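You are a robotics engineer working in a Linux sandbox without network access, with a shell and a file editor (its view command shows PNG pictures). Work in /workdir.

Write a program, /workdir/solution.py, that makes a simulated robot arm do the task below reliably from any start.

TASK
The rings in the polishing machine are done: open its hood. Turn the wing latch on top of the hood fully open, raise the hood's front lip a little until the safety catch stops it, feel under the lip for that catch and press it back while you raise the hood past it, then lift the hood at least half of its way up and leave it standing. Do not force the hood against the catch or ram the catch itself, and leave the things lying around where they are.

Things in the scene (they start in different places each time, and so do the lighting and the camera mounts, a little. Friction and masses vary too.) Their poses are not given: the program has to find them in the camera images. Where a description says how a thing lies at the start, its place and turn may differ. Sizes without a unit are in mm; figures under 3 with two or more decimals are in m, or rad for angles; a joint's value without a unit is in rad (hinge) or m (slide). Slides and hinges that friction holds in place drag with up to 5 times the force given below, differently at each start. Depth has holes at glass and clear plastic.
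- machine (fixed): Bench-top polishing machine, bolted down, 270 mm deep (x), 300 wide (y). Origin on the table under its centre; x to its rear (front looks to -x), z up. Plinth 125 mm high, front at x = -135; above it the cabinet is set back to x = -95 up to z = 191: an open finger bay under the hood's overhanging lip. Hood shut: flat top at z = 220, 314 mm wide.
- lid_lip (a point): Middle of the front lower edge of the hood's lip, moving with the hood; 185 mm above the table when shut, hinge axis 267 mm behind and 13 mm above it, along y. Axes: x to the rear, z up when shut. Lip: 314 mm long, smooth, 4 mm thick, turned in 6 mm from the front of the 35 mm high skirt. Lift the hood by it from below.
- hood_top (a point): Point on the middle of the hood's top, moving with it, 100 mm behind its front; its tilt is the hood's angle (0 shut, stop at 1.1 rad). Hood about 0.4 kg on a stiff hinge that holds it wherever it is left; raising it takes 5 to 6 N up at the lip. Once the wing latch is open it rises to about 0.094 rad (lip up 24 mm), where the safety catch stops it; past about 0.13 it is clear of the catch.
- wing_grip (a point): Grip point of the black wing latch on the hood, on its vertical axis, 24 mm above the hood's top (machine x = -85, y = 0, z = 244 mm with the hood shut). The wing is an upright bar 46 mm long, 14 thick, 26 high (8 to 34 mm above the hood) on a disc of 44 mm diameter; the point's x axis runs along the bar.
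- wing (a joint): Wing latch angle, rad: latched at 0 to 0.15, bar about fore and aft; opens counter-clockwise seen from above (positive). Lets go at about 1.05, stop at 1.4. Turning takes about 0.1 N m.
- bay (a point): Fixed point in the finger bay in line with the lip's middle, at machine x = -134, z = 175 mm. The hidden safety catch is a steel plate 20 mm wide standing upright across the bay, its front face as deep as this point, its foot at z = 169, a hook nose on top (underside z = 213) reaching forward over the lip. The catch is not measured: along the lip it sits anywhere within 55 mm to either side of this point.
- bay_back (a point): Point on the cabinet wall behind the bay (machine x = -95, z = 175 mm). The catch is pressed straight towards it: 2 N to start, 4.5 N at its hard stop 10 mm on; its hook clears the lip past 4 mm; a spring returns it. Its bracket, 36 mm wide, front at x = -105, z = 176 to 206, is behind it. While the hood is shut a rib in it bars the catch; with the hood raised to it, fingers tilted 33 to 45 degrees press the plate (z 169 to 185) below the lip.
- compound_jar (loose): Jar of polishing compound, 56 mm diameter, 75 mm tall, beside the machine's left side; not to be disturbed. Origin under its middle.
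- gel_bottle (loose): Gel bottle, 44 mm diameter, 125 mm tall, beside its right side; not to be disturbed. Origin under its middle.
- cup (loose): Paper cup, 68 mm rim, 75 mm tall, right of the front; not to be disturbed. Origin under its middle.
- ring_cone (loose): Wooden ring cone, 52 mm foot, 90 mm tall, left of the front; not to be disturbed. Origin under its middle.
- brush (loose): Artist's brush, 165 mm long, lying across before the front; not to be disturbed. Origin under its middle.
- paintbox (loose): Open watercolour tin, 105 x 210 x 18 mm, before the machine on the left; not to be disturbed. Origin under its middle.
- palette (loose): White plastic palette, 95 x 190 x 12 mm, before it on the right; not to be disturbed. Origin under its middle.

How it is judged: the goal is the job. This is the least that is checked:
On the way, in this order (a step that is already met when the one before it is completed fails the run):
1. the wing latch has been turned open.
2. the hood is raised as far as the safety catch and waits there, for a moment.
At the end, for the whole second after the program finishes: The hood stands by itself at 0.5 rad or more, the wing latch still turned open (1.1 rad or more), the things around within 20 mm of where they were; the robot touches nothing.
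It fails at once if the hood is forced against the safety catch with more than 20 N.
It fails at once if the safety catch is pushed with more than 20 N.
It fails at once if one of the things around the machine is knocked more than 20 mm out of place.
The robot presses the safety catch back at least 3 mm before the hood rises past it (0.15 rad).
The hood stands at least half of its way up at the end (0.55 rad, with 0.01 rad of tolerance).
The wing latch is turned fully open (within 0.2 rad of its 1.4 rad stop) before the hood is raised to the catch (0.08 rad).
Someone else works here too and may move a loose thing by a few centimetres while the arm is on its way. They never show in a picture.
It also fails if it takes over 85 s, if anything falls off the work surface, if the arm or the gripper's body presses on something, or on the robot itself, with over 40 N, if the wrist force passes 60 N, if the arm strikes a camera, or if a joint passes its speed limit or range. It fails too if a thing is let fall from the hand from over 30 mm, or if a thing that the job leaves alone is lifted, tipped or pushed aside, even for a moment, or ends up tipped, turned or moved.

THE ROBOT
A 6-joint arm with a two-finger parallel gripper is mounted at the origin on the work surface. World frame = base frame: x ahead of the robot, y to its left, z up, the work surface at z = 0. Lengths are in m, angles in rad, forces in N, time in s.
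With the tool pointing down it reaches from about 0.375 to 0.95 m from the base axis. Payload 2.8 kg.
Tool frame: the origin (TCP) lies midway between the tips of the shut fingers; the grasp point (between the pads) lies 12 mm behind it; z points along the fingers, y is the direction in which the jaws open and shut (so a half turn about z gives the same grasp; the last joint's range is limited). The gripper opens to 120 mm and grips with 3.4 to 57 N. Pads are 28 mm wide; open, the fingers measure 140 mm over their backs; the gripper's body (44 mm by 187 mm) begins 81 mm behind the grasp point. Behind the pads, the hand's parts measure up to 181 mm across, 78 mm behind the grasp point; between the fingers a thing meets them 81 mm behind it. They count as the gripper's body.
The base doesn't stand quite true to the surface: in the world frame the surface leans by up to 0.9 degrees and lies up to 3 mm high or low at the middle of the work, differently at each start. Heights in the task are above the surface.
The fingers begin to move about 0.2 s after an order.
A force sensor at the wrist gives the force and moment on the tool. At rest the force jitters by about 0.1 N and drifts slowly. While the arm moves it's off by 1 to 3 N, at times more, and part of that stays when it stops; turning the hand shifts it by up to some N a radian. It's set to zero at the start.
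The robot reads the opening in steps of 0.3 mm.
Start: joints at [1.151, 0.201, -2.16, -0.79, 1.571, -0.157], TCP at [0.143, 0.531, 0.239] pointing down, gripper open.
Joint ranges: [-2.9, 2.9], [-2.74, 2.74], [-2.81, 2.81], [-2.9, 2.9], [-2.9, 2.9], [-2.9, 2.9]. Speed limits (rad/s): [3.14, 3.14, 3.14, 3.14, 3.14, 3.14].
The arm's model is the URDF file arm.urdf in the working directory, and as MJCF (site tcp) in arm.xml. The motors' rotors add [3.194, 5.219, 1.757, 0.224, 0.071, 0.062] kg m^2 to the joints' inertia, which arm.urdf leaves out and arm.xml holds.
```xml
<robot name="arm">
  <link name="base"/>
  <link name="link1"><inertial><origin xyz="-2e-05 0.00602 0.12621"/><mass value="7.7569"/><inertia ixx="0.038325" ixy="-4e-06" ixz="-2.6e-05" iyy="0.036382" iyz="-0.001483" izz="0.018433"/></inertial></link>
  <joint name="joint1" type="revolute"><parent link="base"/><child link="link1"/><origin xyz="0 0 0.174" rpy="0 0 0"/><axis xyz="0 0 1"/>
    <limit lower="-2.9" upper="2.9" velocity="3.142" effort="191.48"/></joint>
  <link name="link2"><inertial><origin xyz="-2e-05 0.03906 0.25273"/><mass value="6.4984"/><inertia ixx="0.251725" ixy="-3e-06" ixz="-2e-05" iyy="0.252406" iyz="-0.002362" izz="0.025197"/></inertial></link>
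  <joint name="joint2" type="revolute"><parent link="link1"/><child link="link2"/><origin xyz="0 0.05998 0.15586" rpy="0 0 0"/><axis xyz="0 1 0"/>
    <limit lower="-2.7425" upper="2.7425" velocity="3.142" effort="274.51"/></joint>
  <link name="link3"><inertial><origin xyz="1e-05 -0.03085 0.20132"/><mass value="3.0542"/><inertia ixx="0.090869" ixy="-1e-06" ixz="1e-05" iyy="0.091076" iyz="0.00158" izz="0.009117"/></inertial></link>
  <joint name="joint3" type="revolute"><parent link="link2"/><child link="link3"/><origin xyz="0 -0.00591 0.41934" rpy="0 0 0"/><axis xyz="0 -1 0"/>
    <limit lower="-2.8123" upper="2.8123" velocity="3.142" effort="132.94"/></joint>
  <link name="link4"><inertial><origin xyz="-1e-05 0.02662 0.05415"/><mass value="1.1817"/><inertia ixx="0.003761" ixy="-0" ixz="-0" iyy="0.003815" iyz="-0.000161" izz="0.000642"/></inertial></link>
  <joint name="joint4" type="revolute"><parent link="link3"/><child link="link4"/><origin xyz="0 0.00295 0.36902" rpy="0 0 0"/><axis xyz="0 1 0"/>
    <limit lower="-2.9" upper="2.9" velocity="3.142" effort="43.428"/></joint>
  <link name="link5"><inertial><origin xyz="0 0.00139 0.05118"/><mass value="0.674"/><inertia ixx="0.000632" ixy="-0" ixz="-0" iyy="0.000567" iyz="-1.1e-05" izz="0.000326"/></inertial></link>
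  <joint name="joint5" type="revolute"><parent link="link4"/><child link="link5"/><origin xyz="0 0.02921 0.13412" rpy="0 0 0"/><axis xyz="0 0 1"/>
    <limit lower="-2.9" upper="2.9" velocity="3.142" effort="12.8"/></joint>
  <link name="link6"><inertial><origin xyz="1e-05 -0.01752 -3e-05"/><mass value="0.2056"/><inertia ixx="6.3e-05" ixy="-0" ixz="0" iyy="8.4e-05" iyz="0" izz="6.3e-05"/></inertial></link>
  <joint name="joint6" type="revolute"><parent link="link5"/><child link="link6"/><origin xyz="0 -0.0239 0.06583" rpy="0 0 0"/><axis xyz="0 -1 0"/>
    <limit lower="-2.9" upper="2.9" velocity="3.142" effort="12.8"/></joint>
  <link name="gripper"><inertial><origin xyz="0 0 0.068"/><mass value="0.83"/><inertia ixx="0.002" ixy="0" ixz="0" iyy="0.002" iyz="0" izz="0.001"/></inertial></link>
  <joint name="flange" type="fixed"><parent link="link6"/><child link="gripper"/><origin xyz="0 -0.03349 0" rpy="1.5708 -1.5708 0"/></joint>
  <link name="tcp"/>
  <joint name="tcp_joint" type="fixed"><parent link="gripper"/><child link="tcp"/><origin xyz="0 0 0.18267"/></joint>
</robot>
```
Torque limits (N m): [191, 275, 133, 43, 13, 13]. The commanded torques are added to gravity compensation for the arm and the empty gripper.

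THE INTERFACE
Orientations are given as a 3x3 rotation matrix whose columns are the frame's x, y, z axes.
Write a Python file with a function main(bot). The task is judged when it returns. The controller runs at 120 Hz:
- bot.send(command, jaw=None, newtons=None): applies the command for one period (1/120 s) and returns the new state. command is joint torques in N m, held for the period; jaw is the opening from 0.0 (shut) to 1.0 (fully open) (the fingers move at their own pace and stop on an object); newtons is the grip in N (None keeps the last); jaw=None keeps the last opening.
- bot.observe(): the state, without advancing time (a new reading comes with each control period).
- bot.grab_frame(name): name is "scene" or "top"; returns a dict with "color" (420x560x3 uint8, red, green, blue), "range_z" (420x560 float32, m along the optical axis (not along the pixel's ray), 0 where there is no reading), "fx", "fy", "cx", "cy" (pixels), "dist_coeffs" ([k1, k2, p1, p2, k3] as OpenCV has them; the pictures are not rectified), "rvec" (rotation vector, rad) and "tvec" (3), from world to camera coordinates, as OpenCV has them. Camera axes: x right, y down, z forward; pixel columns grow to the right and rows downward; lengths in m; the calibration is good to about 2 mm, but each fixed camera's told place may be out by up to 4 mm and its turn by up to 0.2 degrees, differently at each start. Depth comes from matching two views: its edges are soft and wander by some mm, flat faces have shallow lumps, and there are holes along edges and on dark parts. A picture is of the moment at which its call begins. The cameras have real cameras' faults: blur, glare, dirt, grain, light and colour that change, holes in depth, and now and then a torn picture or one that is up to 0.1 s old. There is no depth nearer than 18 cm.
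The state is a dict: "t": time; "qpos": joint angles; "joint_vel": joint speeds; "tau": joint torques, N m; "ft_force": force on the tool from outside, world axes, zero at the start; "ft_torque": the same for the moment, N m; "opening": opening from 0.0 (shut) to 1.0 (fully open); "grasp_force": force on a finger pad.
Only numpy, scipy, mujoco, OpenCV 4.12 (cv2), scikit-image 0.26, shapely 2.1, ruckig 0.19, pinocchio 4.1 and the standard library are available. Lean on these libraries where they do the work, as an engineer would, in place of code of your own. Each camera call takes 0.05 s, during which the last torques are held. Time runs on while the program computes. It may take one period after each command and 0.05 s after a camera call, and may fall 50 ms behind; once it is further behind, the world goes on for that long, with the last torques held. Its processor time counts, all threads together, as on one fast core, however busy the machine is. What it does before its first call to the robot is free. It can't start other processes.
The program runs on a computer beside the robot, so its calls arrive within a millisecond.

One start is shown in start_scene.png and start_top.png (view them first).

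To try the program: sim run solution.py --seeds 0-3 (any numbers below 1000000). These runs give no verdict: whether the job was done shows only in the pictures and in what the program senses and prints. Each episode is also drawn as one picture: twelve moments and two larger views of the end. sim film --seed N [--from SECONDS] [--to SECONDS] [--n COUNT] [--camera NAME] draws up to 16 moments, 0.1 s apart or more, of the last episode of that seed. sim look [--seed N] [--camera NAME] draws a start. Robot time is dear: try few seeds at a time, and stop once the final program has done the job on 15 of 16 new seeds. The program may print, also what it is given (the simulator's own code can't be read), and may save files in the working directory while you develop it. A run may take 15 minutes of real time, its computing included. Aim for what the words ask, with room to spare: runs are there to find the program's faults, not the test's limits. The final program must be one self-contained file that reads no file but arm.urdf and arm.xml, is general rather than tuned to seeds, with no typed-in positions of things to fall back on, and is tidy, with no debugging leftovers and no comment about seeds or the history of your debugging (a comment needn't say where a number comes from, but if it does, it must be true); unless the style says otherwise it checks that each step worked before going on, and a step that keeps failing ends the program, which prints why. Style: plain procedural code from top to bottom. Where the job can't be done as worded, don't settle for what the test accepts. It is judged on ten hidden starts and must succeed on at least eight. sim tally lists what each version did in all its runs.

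View /workdir/start_scene.png

View /workdir/start_top.png

```bash
cd /workdir; ls -la; cat arm.xml; sim --help; sim run --help; nproc
```

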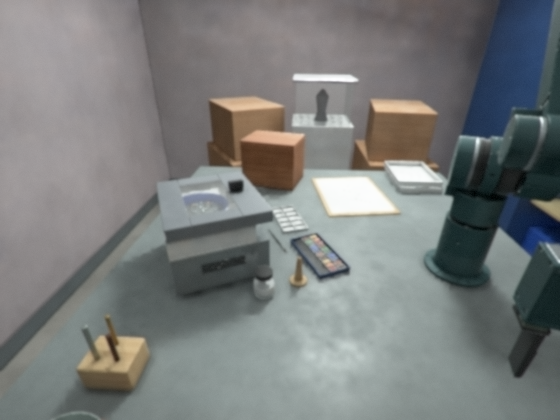

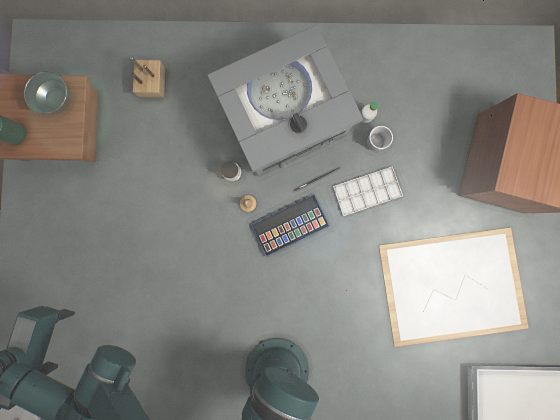

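```text
total 596
drwxr-xr-x  3 agent agent   4096 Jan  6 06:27 .
drwxr-xr-x 23 root  root    4096 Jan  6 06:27 ..
-rw-r--r--  1 agent agent   3051 Jan  1  1970 arm.urdf
-rw-r--r--  1 agent agent   2091 Jan  1  1970 arm.xml
drwxr-xr-x  2 agent agent   4096 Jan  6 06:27 pics
-rw-r--r--  1 agent agent 256014 Jan  1  1970 start_scene.png
-rw-r--r--  1 agent agent 330783 Jan  1  1970 start_top.png
<mujoco model="arm">
  <compiler angle="radian" eulerseq="XYZ"/>
  <worldbody>
    <body name="link1" pos="0 0 0.174" euler="0 0 0">
      <joint name="joint1" axis="0 0 1" range="-2.9 2.9" armature="3.19"/>
      <inertial pos="-2e-05 0.00602 0.12621" mass="7.7569" fullinertia="0.038325 0.036382 0.018433 -4e-06 -2.6e-05 -0.001483"/>
      <body name="link2" pos="0 0.05998 0.15586" euler="0 0 0">
        <joint name="joint2" axis="0 1 0" range="-2.7425 2.7425" armature="5.22"/>
        <inertial pos="-2e-05 0.03906 0.25273" mass="6.4984" fullinertia="0.251725 0.252406 0.025197 -3e-06 -2e-05 -0.002362"/>
        <body name="link3" pos="0 -0.00591 0.41934" euler="0 0 0">
          <joint name="joint3" axis="0 -1 0" range="-2.8123 2.8123" armature="1.76"/>
          <inertial pos="1e-05 -0.03085 0.20132" mass="3.0542" fullinertia="0.090869 0.091076 0.009117 -1e-06 1e-05 0.00158"/>
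          <body name="link4" pos="0 0.00295 0.36902" euler="0 0 0">
            <joint name="joint4" axis="0 1 0" range="-2.9 2.9" armature="0.224"/>
            <inertial pos="-1e-05 0.02662 0.05415" mass="1.1817" fullinertia="0.003761 0.003815 0.000642 -0 -0 -0.000161"/>
            <body name="link5" pos="0 0.02921 0.13412" euler="0 0 0">
              <joint name="joint5" axis="0 0 1" range="-2.9 2.9" armature="0.0714"/>
              <inertial pos="0 0.00139 0.05118" mass="0.674" fullinertia="0.000632 0.000567 0.000326 -0 -0 -1.1e-05"/>
              <body name="link6" pos="0 -0.0239 0.06583" euler="0 0 0">
                <joint name="joint6" axis="0 -1 0" range="-2.9 2.9" armature="0.0624"/>
                <inertial pos="1e-05 -0.01752 -3e-05" mass="0.2056" fullinertia="6.3e-05 8.4e-05 6.3e-05 -0 0 0"/>
                <body name="gripper" pos="0 -0.03349 0" euler="1.5708 -1.5708 0">
                  <inertial pos="0 0 0.068" mass="0.83" diaginertia="0.002 0.002 0.001"/>
                  <site name="tcp" pos="0 0 0.18267"/>
                </body>
              </body>
            </body>
          </body>
        </body>
      </body>
    </body>
  </worldbody>
</mujoco>usage: sim [-h] {run,look,film,tally} ...

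positional arguments:
  {run,look,film,tally}

options:
  -h, --help            show this help message and exit
usage: sim run [-h] [--seeds SEEDS] [--film] program

positional arguments:
  program

options:
  -h, --help     show this help message and exit
  --seeds SEEDS
  --film
4
```

```bash
cd /workdir; sim look --help; sim film --help; mkdir -p data; cat > grab.py <<'E'
import numpy as np, pickle, time, os
def main(bot):
    s=bot.observe(); print(s)
    fr={'top':[],'scene':[]}
    q0=np.array(s['qpos'])
    for i in range(5):
        for n in fr:
            fr[n].append(bot.grab_frame(n))
            s=bot.send(np.zeros(6))
    print(s)
    f=fr['top'][0]; print({k:v for k,v in f.items() if k not in('color','range_z')})
    f=fr['scene'][0]; print({k:v for k,v in f.items() if k not in('color','range_z')})
    k=len(os.listdir('data'))
    pickle.dump(fr,open(f'data/f{k}.pkl','wb'))
E
sim run grab.py --seeds 0; ls data pics
```

```text
usage: sim look [-h] [--seed SEED] [--camera CAMERA]

options:
  -h, --help       show this help message and exit
  --seed SEED
  --camera CAMERA
usage: sim film [-h] [--seed SEED] [--from START] [--to STOP] [--n N]
                [--camera CAMERA]

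options:
  -h, --help       show this help message and exit
  --seed SEED
  --from START
  --to STOP
  --n N
  --camera CAMERA
seed 0: ran (1.88 s)
  peaks (forces smoothed over 0.04 s; joint_speed as a share of its limit): {'wrist_N': 0.57, 'joint_speed': 0.01}
  printed:
    {'t': 0.0, 'qpos': array([ 1.15060702,  0.20546789, -2.16644492, -0.78627124,  1.57082398,
           -0.15742602]), 'joint_vel': array([ 4.18316883e-04, -2.41918835e-04, -8.45340077e-04, -3.51839522e-04,
           -6.96723265e-04, -2.72457984e-05]), 'tau': array([-1.51933750e-02, -2.35278908e+01,  1.48238591e+01, -3.57462331e+00,
           -5.22142409e-03,  2.36490706e-03]), 'ft_force': array([0., 0., 0.]), 'ft_torque': array([-2.78852545e-05, -3.92354440e-04,  2.37339281e-04]), 'grasp_force': 0.0, 'opening': 0.9997335109926715}
    {'t': 0.5833, 'qpos': array([ 1.15061297,  0.20562165, -2.16667957, -0.78613106,  1.57082679,
           -0.15739008]), 'joint_vel': array([-4.86371331e-05, -9.51839297e-05, -7.74714698e-05,  2.23112827e-04,
           -8.22548704e-04,  4.53036335e-04]), 'tau': array([-2.34354885e-02, -2.38434016e+01,  1.52721186e+01, -3.86870979e+00,
           -1.46413885e-02,  2.25557072e-03]), 'ft_force': array([-0.23222239, -0.22740537, -0.5024027 ]), 'ft_torque': array([-0.0103183 ,  0.00705204,  0.00552983]), 'grasp_force': 0.0, 'opening': 0.9997335109926715}
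    {'fx': 428.39124999999996, 'fy': 428.39124999999996, 'cx': 276.79625000000004, 'cy': 189.97875, 'dist_coeffs': array([0., 0., 0., 0., 0.]), 'rvec': array([ 2.15640973, -2.16993513,  0.11049708]), 'tvec': array([0.01126685, 0.54734382, 1.24220152])}
    {'fx': 305.6666666666667, 'fy': 305.6666666666667, 'cx': 282.9066666666667, 'cy': 213.0, 'dist_coeffs': array([0., 0., 0., 0., 0.]), 'rvec': array([ 0.0974327 , -2.71854444,  1.51508696]), 'tvec': array([0.51901284, 0.13613259, 0.95981491])}
seed 0 drawn, picture: /workdir/pics/film_1_0.png
1 run
data:
f0.pkl

pics:
film_1_0.png
```

```bash
cd /workdir; sim run grab.py --seeds 1-7 | grep -E "seed|fx"; ls data
cat > viz.py <<'E'
import numpy as np,pickle,cv2,sys
def cloud(f,d=None):
    d=f['range_z'] if d is None else d
    R=cv2.Rodrigues(np.array(f['rvec']))[0]
    v,u=np.mgrid[:420,:560]
    p=np.stack([(u-f['cx'])/f['fx']*d,(v-f['cy'])/f['fy']*d,d],-1)
    return (p-f['tvec'])@R
if __name__=='__main__':
  rows=[]
  for k in range(8):
    fr=pickle.load(open(f'data/f{k}.pkl','rb'))
    f=fr['top'][0]
    P=cloud(f); z=cv2.applyColorMap(np.clip(P[...,2]/0.27*255,0,255).astype(np.uint8),cv2.COLORMAP_TURBO); z[f['range_z']==0]=0
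    rows.append(np.hstack([f['color'][:260,100:460,::-1],z[:260,100:460]]))
  cv2.imwrite('v.png',np.hstack([np.vstack(rows[:4]),np.vstack(rows[4:])]))
  rows=[]
  for k in range(8):
    fr=pickle.load(open(f'data/f{k}.pkl','rb'))
    f=fr['scene'][0]
    P=cloud(f); z=cv2.applyColorMap(np.clip(P[...,2]/0.27*255,0,255).astype(np.uint8),cv2.COLORMAP_TURBO); z[f['range_z']==0]=0
    rows.append(np.hstack([f['color'][100:360,60:420,::-1],z[100:360,60:420]]))
  cv2.imwrite('v2.png',np.hstack([np.vstack(rows[:4]),np.vstack(rows[4:])]))
E
python3 viz.py
```

View /workdir/v.png

View /workdir/v2.png

View /workdir/pics/film_1_0.png

```text
seed 1: ran (1.88 s)
    {'fx': 428.39124999999996, 'fy': 428.39124999999996, 'cx': 276.79625000000004, 'cy': 189.97875, 'dist_coeffs': array([0., 0., 0., 0., 0.]), 'rvec': array([ 2.14566713, -2.18942259,  0.11429497]), 'tvec': array([0.03174398, 0.54642498, 1.26510163])}
    {'fx': 305.6666666666667, 'fy': 305.6666666666667, 'cx': 282.9066666666667, 'cy': 213.0, 'dist_coeffs': array([0., 0., 0., 0., 0.]), 'rvec': array([ 0.10583022, -2.70750026,  1.55242421]), 'tvec': array([0.52047624, 0.13341964, 0.92159796])}
seed 2: ran (1.88 s)
    {'fx': 428.39124999999996, 'fy': 428.39124999999996, 'cx': 276.79625000000004, 'cy': 189.97875, 'dist_coeffs': array([0., 0., 0., 0., 0.]), 'rvec': array([ 2.1867697 , -2.15255946,  0.14147773]), 'tvec': array([-0.00206684,  0.54929814,  1.26197185])}
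    {'fx': 305.6666666666667, 'fy': 305.6666666666667, 'cx': 282.9066666666667, 'cy': 213.0, 'dist_coeffs': array([0., 0., 0., 0., 0.]), 'rvec': array([ 0.03374376, -2.69065515,  1.53091107]), 'tvec': array([0.53835986, 0.11753132, 0.95456779])}
seed 3: ran (1.88 s)
    {'fx': 428.39124999999996, 'fy': 428.39124999999996, 'cx': 276.79625000000004, 'cy': 189.97875, 'dist_coeffs': array([0., 0., 0., 0., 0.]), 'rvec': array([ 2.18906597, -2.13970477,  0.09009487]), 'tvec': array([0.02488053, 0.5250197 , 1.26890229])}
    {'fx': 305.6666666666667, 'fy': 305.6666666666667, 'cx': 282.9066666666667, 'cy': 213.0, 'dist_coeffs': array([0., 0., 0., 0., 0.]), 'rvec': array([ 0.05859318, -2.6935755 ,  1.52548606]), 'tvec': array([0.53454395, 0.1221012 , 0.937927  ])}
seed 4: ran (1.88 s)
    {'fx': 428.39124999999996, 'fy': 428.39124999999996, 'cx': 276.79625000000004, 'cy': 189.97875, 'dist_coeffs': array([0., 0., 0., 0., 0.]), 'rvec': array([ 2.17165416, -2.14458555,  0.10724561]), 'tvec': array([0.02213513, 0.55229931, 1.26857065])}
    {'fx': 305.6666666666667, 'fy': 305.6666666666667, 'cx': 282.9066666666667, 'cy': 213.0, 'dist_coeffs': array([0., 0., 0., 0., 0.]), 'rvec': array([ 0.04094905, -2.70834512,  1.56439168]), 'tvec': array([0.51483393, 0.12531477, 0.97812926])}
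seed 5: ran (1.88 s)
    {'fx': 428.39124999999996, 'fy': 428.39124999999996, 'cx': 276.79625000000004, 'cy': 189.97875, 'dist_coeffs': array([0., 0., 0., 0., 0.]), 'rvec': array([ 2.15516099, -2.18684316,  0.11718927]), 'tvec': array([0.01747096, 0.53576896, 1.25634632])}
    {'fx': 305.6666666666667, 'fy': 305.6666666666667, 'cx': 282.9066666666667, 'cy': 213.0, 'dist_coeffs': array([0., 0., 0., 0., 0.]), 'rvec': array([ 0.15645441, -2.6948061 ,  1.5423475 ]), 'tvec': array([0.53936953, 0.17082018, 0.92347608])}
seed 6: ran (1.88 s)
    {'fx': 428.39124999999996, 'fy': 428.39124999999996, 'cx': 276.79625000000004, 'cy': 189.97875, 'dist_coeffs': array([0., 0., 0., 0., 0.]), 'rvec': array([ 2.19259485, -2.16667679,  0.08612752]), 'tvec': array([3.88755742e-06, 5.49800333e-01, 1.26957111e+00])}
    {'fx': 305.6666666666667, 'fy': 305.6666666666667, 'cx': 282.9066666666667, 'cy': 213.0, 'dist_coeffs': array([0., 0., 0., 0., 0.]), 'rvec': array([ 0.10719436, -2.71348043,  1.52870336]), 'tvec': array([0.52592802, 0.14112794, 0.94858638])}
seed 7: ran (1.88 s)
    {'fx': 428.39124999999996, 'fy': 428.39124999999996, 'cx': 276.79625000000004, 'cy': 189.97875, 'dist_coeffs': array([0., 0., 0., 0., 0.]), 'rvec': array([ 2.17262288, -2.11396906,  0.10636409]), 'tvec': array([0.01904281, 0.54376809, 1.23896532])}
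    {'fx': 305.6666666666667, 'fy': 305.6666666666667, 'cx': 282.9066666666667, 'cy': 213.0, 'dist_coeffs': array([0., 0., 0., 0., 0.]), 'rvec': array([ 0.07399362, -2.66325925,  1.54322038]), 'tvec': array([0.53268438, 0.1321301 , 0.90728606])}
seed 1 drawn, picture: /workdir/pics/film_8_1.png
seed 2 drawn, picture: /workdir/pics/film_8_2.png
seed 3 drawn, picture: /workdir/pics/film_8_3.png
seed 4 drawn, picture: /workdir/pics/film_8_4.png
seed 5 drawn, picture: /workdir/pics/film_8_5.png
seed 6 drawn, picture: /workdir/pics/film_8_6.png
seed 7 drawn, picture: /workdir/pics/film_8_7.png
f0.pkl
f1.pkl
f2.pkl
f3.pkl
f4.pkl
f5.pkl
f6.pkl
f7.pkl
```

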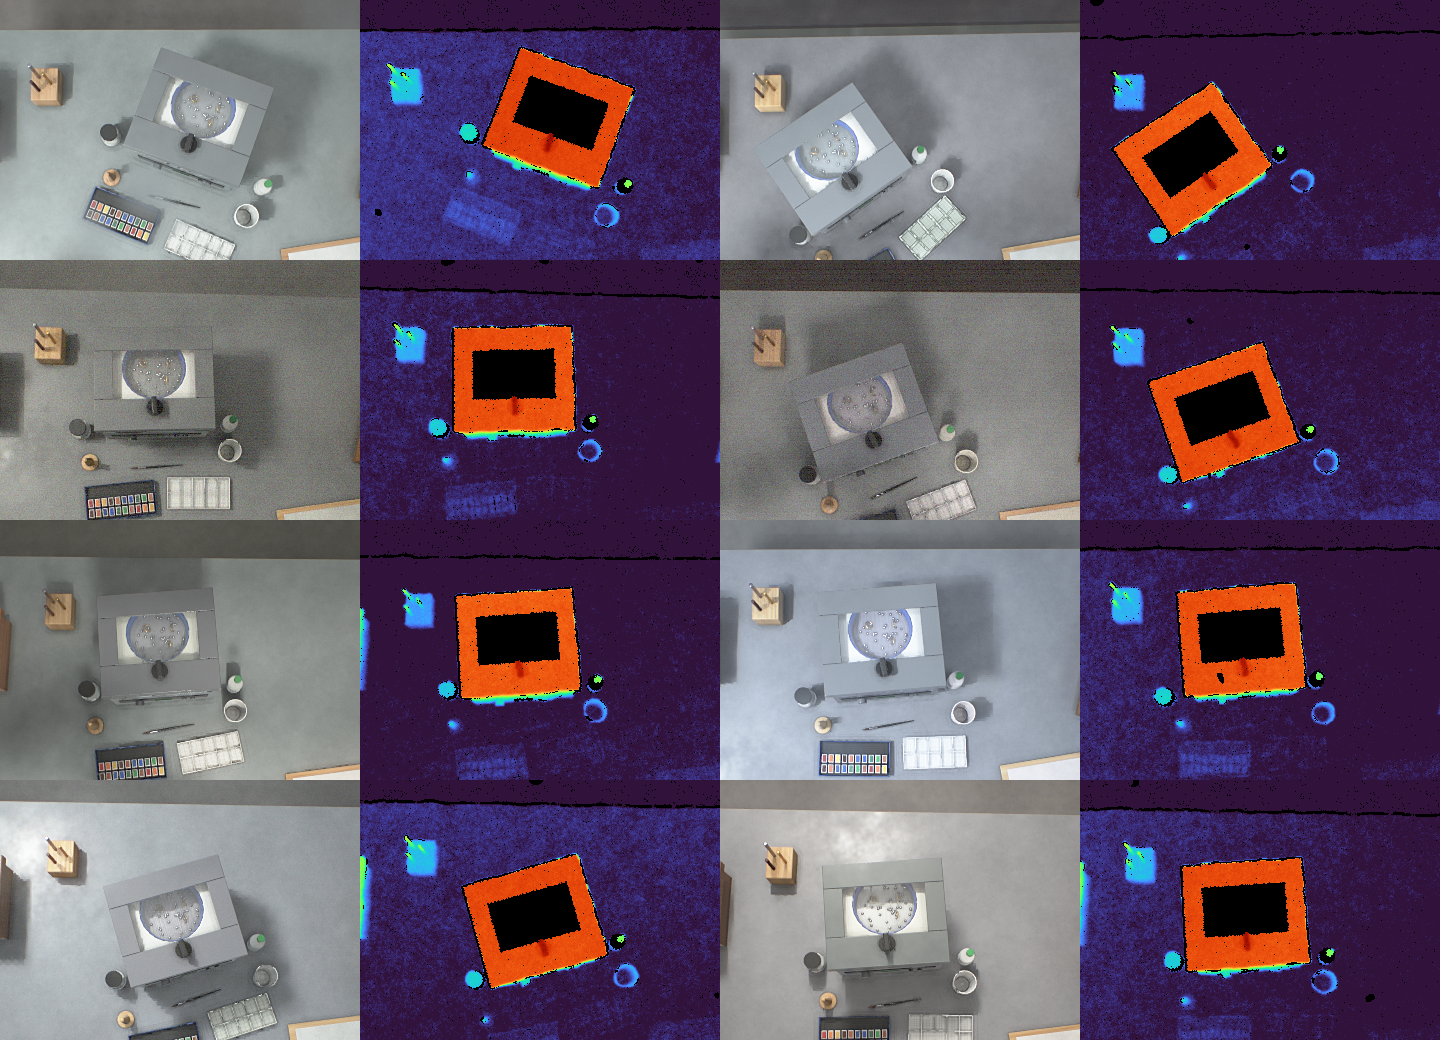

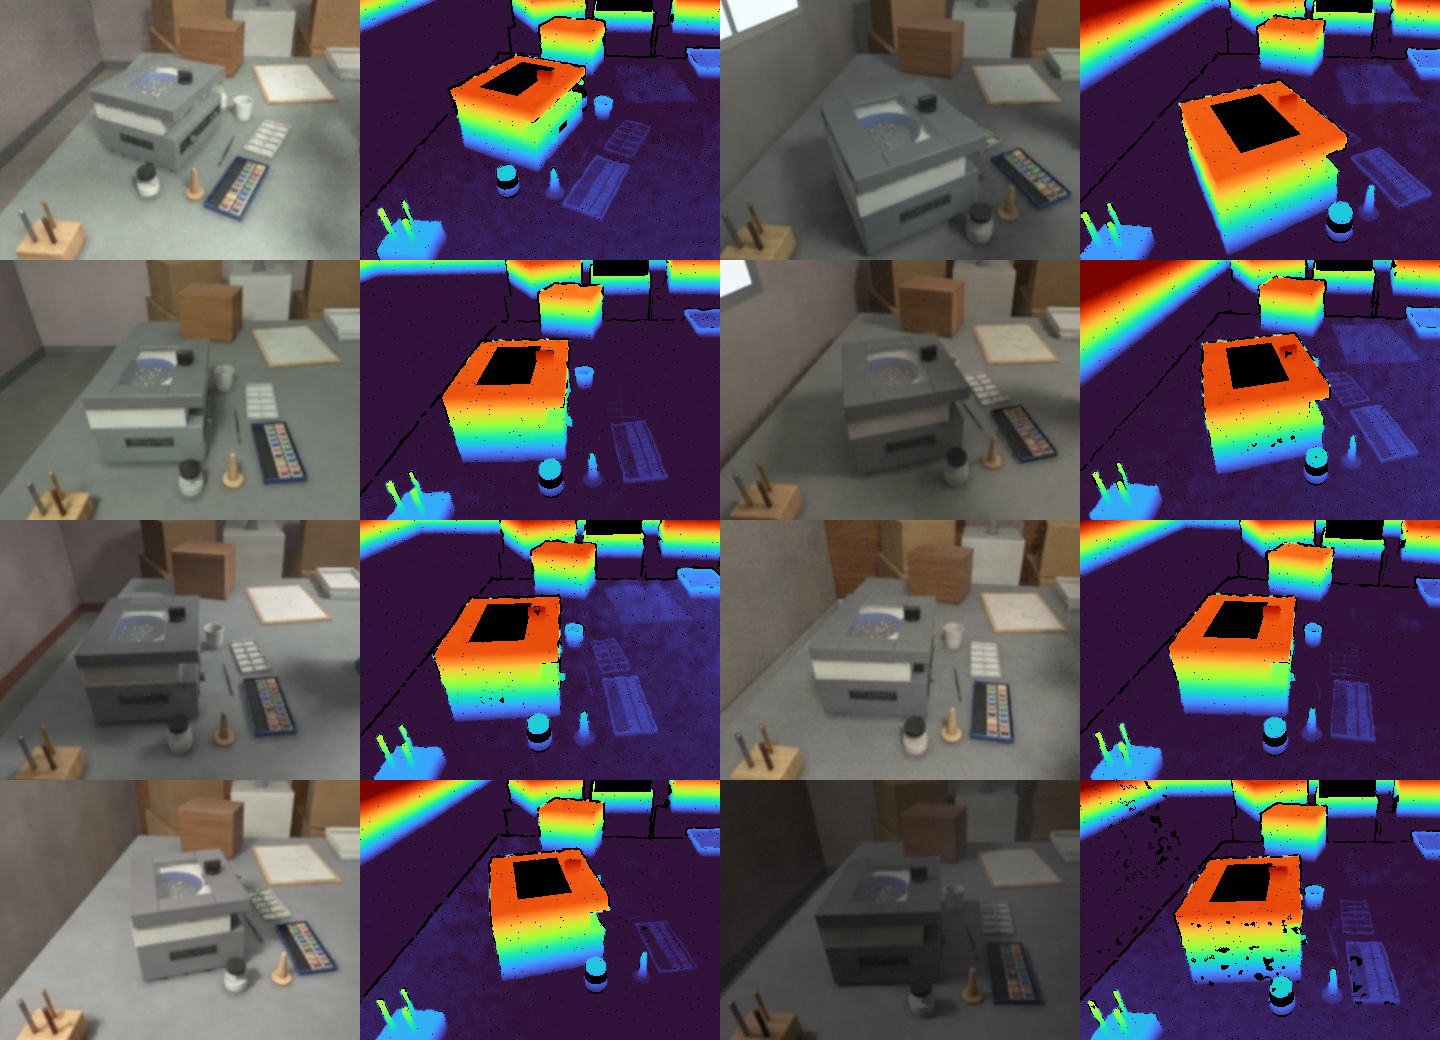

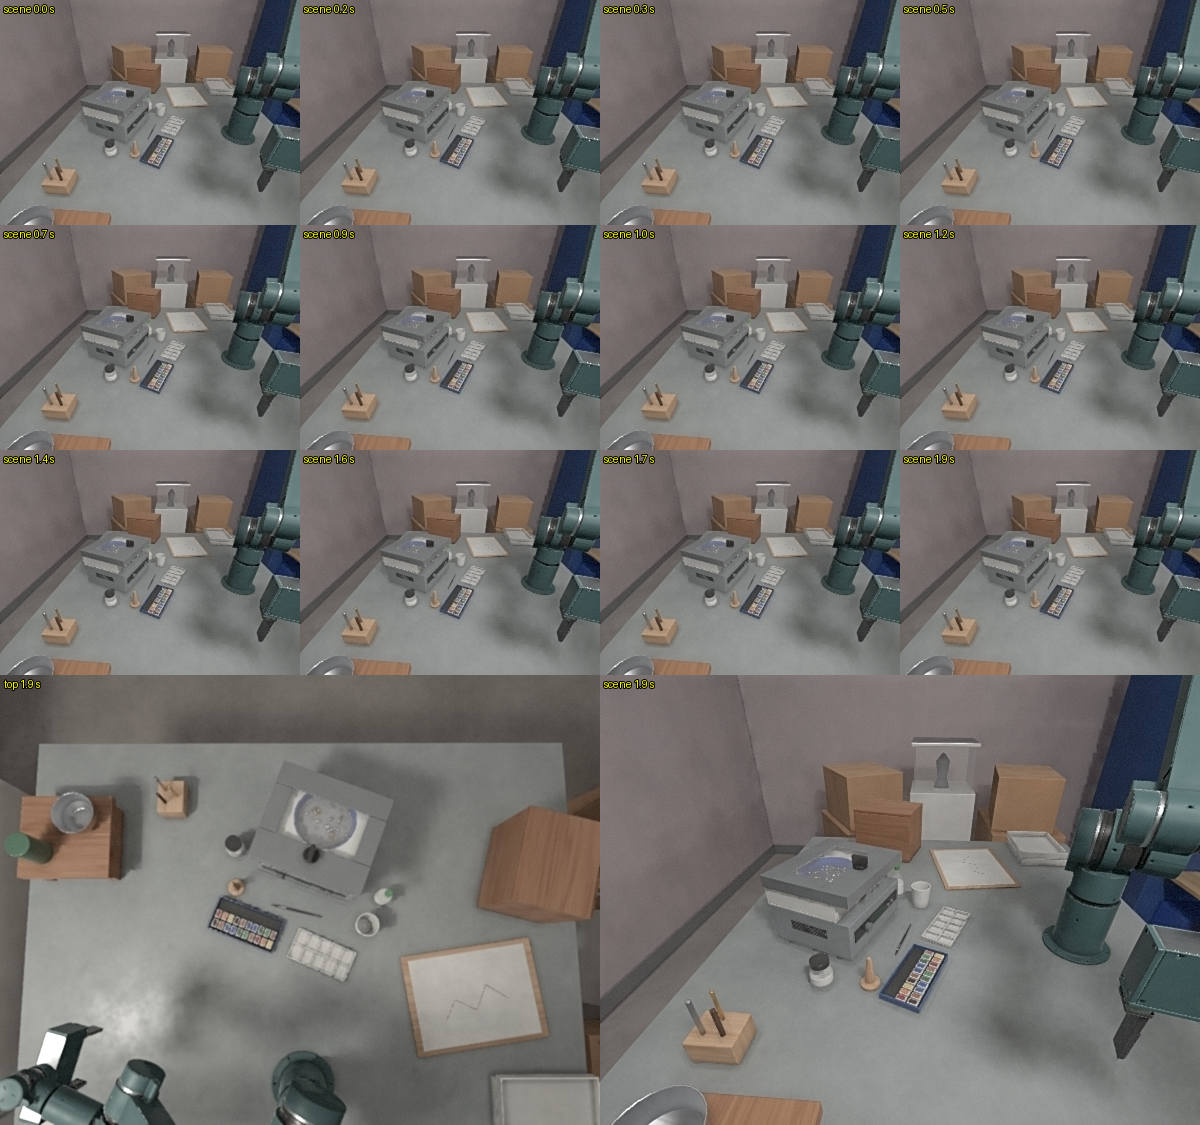

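```bash
cd /workdir; cat > vis.py <<'E'
import numpy as np,pickle,cv2,time,warnings
from viz import cloud
from scipy.optimize import least_squares
warnings.simplefilter('ignore')
def med(fs):
    d=np.sort(np.stack([f['range_z'] for f in fs]),0); n=(d>0).sum(0)
    idx=np.clip(len(fs)-n+(n-1)//2,0,len(fs)-1); idx2=np.clip(len(fs)-n+n//2,0,len(fs)-1)
    m=(np.take_along_axis(d,idx[None],0)[0]+np.take_along_axis(d,idx2[None],0)[0])/2
    return np.where(n>=3,m,0)
def plane(P,ok):
    p=P[::3,::3][ok[::3,::3]]
    p=p[(abs(p[:,2])<.03)&(p[:,0]>.2)&(p[:,0]<1)&(abs(p[:,1])<.5)]
    A=np.c_[p[:,:2],np.ones(len(p))]; k=np.ones(len(p),bool)
    for tol in(.012,.008,.005,.004,.004):
        c=np.linalg.lstsq(A[k],p[k,2],rcond=None)[0]; k=abs(A@c-p[:,2])<tol
    return c
ims=[]
for k in range(8):
    fr=pickle.load(open(f'data/f{k}.pkl','rb'))
    row=[]
    for n in('top','scene'):
        f=fr[n][0]; d=med(fr[n]); P=cloud(f,d); ok=d>0
        cam=-cv2.Rodrigues(f['rvec'])[0].T@f['tvec']
        c=plane(P,ok); h=P[...,2]-P[...,:2]@c[:2]-c[2]
        m=(ok&(abs(h-.22)<.008)&(P[...,0]>.4)&(P[...,0]<1.1)&(abs(P[...,1])<.4)).astype(np.uint8)
        nn,lab,st,_=cv2.connectedComponentsWithStats(m); i=1+np.argmax(st[1:,4])
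        p=P[lab==i]; r=cv2.minAreaRect((p[:,:2]*1000).astype(np.float32))
        yaw=np.radians((r[2]+45)%90-45)
        A=np.c_[p[:,:2]-np.array(r[0])/1000,np.ones(len(p))]; c2=np.linalg.lstsq(A,p[:,2],rcond=None)[0]
        Rm=np.array([[np.cos(yaw),-np.sin(yaw)],[np.sin(yaw),np.cos(yaw)]])
        L=(P[...,:2]-np.array(r[0])/1000)@Rm
        w=ok&(h>.24)&(abs(L)<.15).all(-1)
        print(k,n,cam.round(2),'tilt',np.degrees(c[:2]).round(2),np.degrees(c2[:2]).round(2),'ztop',c2[2].round(4),'h',np.median(h[lab==i]).round(4),np.round(r[0],1),np.round(r[1],1),np.degrees(yaw).round(2),'wing',(L[w].mean(0)*1000).round(1),w.sum())
        if n=='top':
            g=np.stack(np.meshgrid(np.arange(-.22,.22,.001),np.arange(-.22,.22,.001),indexing='ij'),-1)[::-1,::-1]
            W=g@Rm.T+np.array(r[0])/1000; W=np.dstack([W,W@c[:2]+c[2]+.22]).reshape(-1,3)
            K=np.array([[f['fx'],0,f['cx']],[0,f['fy'],f['cy']],[0,0,1]])
            uv=cv2.projectPoints(W,f['rvec'],f['tvec'],K,None)[0].reshape(440,440,2).astype(np.float32)
            col=np.median([x['color'] for x in fr[n]],0).astype(np.uint8)
            z=cv2.applyColorMap(np.clip((h-.1)/0.16*255,0,255).astype(np.uint8),cv2.COLORMAP_TURBO); z[~ok]=0
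            if k<6: ims.append(np.hstack([cv2.remap(col[...,::-1].copy(),uv,None,1),cv2.remap(z,uv,None,0)]))
cv2.imwrite('v.png',np.hstack([np.vstack(ims[:3]),np.vstack(ims[3:])]))
E
python3 vis.py
```

View /workdir/v.png

```text
0 top [0.41 0.   1.29] tilt [-0.06  0.53] [0.05 0.58] ztop 0.2264 h 0.2188 [717.9 -49.1] [310.8 274.8] -20.59 wing [-80.   -2.7] 97
0 scene [0.47 0.78 0.62] tilt [-0.24  0.57] [-0.15  0.46] ztop 0.2198 h 0.2199 [713.4 -59.8] [320.7 283.3] -20.87 wing [-85.3   5.7] 94
1 top [0.4  0.03 1.32] tilt [0.25 0.55] [0.21 0.74] ztop 0.2208 h 0.2203 [719.1  73.3] [276.8 313.9] 2.21 wing [-82.   -1.6] 102
1 scene [0.49 0.78 0.6 ] tilt [0.16 0.78] [0.21 0.73] ztop 0.2161 h 0.2191 [712.2  74. ] [277.2 319.3] 2.23 wing [-80.4   3.9] 103
2 top [0.41 0.01 1.32] tilt [-0.63 -0.21] [-0.61 -0.19] ztop 0.217 h 0.22 [715.1  81.1] [277.9 315.3] 4.66 wing [-82.5  -1.5] 107
2 scene [0.49 0.8  0.6 ] tilt [-0.6  -0.13] [-0.66 -0.23] ztop 0.2206 h 0.2198 [717.5  80.1] [276.7 323.2] 5.22 wing [-81.5   5.6] 107
3 top [0.4  0.02 1.31] tilt [0.8  0.07] [0.8 0.2] ztop 0.2232 h 0.2193 [636.6  43.8] [276.6 312.8] 17.31 wing [-80.1  -0.3] 95
3 scene [0.48 0.77 0.6 ] tilt [0.89 0.11] [ 0.93 -0.05] ztop 0.2191 h 0.2201 [636.8  41.2] [274.6 326.4] 17.5 wing [-80.7   7.6] 103
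4 top [0.41 0.02 1.32] tilt [-0.9   0.12] [-0.81  0.16] ztop 0.2187 h 0.2195 [617.9 189. ] [277.2 313.1] 33.89 wing [-82.7  -1.3] 101
4 scene [0.48 0.76 0.57] tilt [-0.69  0.03] [-0.64 -0.11] ztop 0.2162 h 0.2192 [619.3 180.3] [279.2 321.6] 33.6 wing [-77.4   4.7] 129
5 top [0.45 0.   1.31] tilt [-0.69 -0.07] [-0.68  0.08] ztop 0.2218 h 0.22 [634.   95.9] [275.6 312.3] 20.47 wing [-80.9  -0.7] 105
5 scene [0.48 0.77 0.61] tilt [-0.56  0.07] [-0.59 -0.09] ztop 0.2227 h 0.2199 [638.8  96.3] [278.6 318.2] 20.44 wing [-79.2   2.8] 113
6 top [0.4  0.02 1.3 ] tilt [-0.08  0.75] [-0.05  0.86] ztop 0.2199 h 0.2193 [702.9  50.2] [275.5 311.9] 4.19 wing [-80.2  -1.5] 98
6 scene [0.48 0.76 0.6 ] tilt [-0.14  0.64] [-0.15  0.47] ztop 0.2178 h 0.2205 [711.8  46.4] [282.2 321.2] 4.5 wing [-83.4   4.5] 116
7 top [ 0.38 -0.    1.3 ] tilt [0.45 0.61] [0.33 0.7 ] ztop 0.2221 h 0.2199 [669.   65.6] [278.  311.6] 5.43 wing [-82.1  -1.9] 103
7 scene [0.46 0.76 0.58] tilt [0.26 0.67] [0.16 0.6 ] ztop 0.222 h 0.2192 [670.2  63.8] [275.8 321.8] 5.44 wing [-83.8   5.9] 116
```

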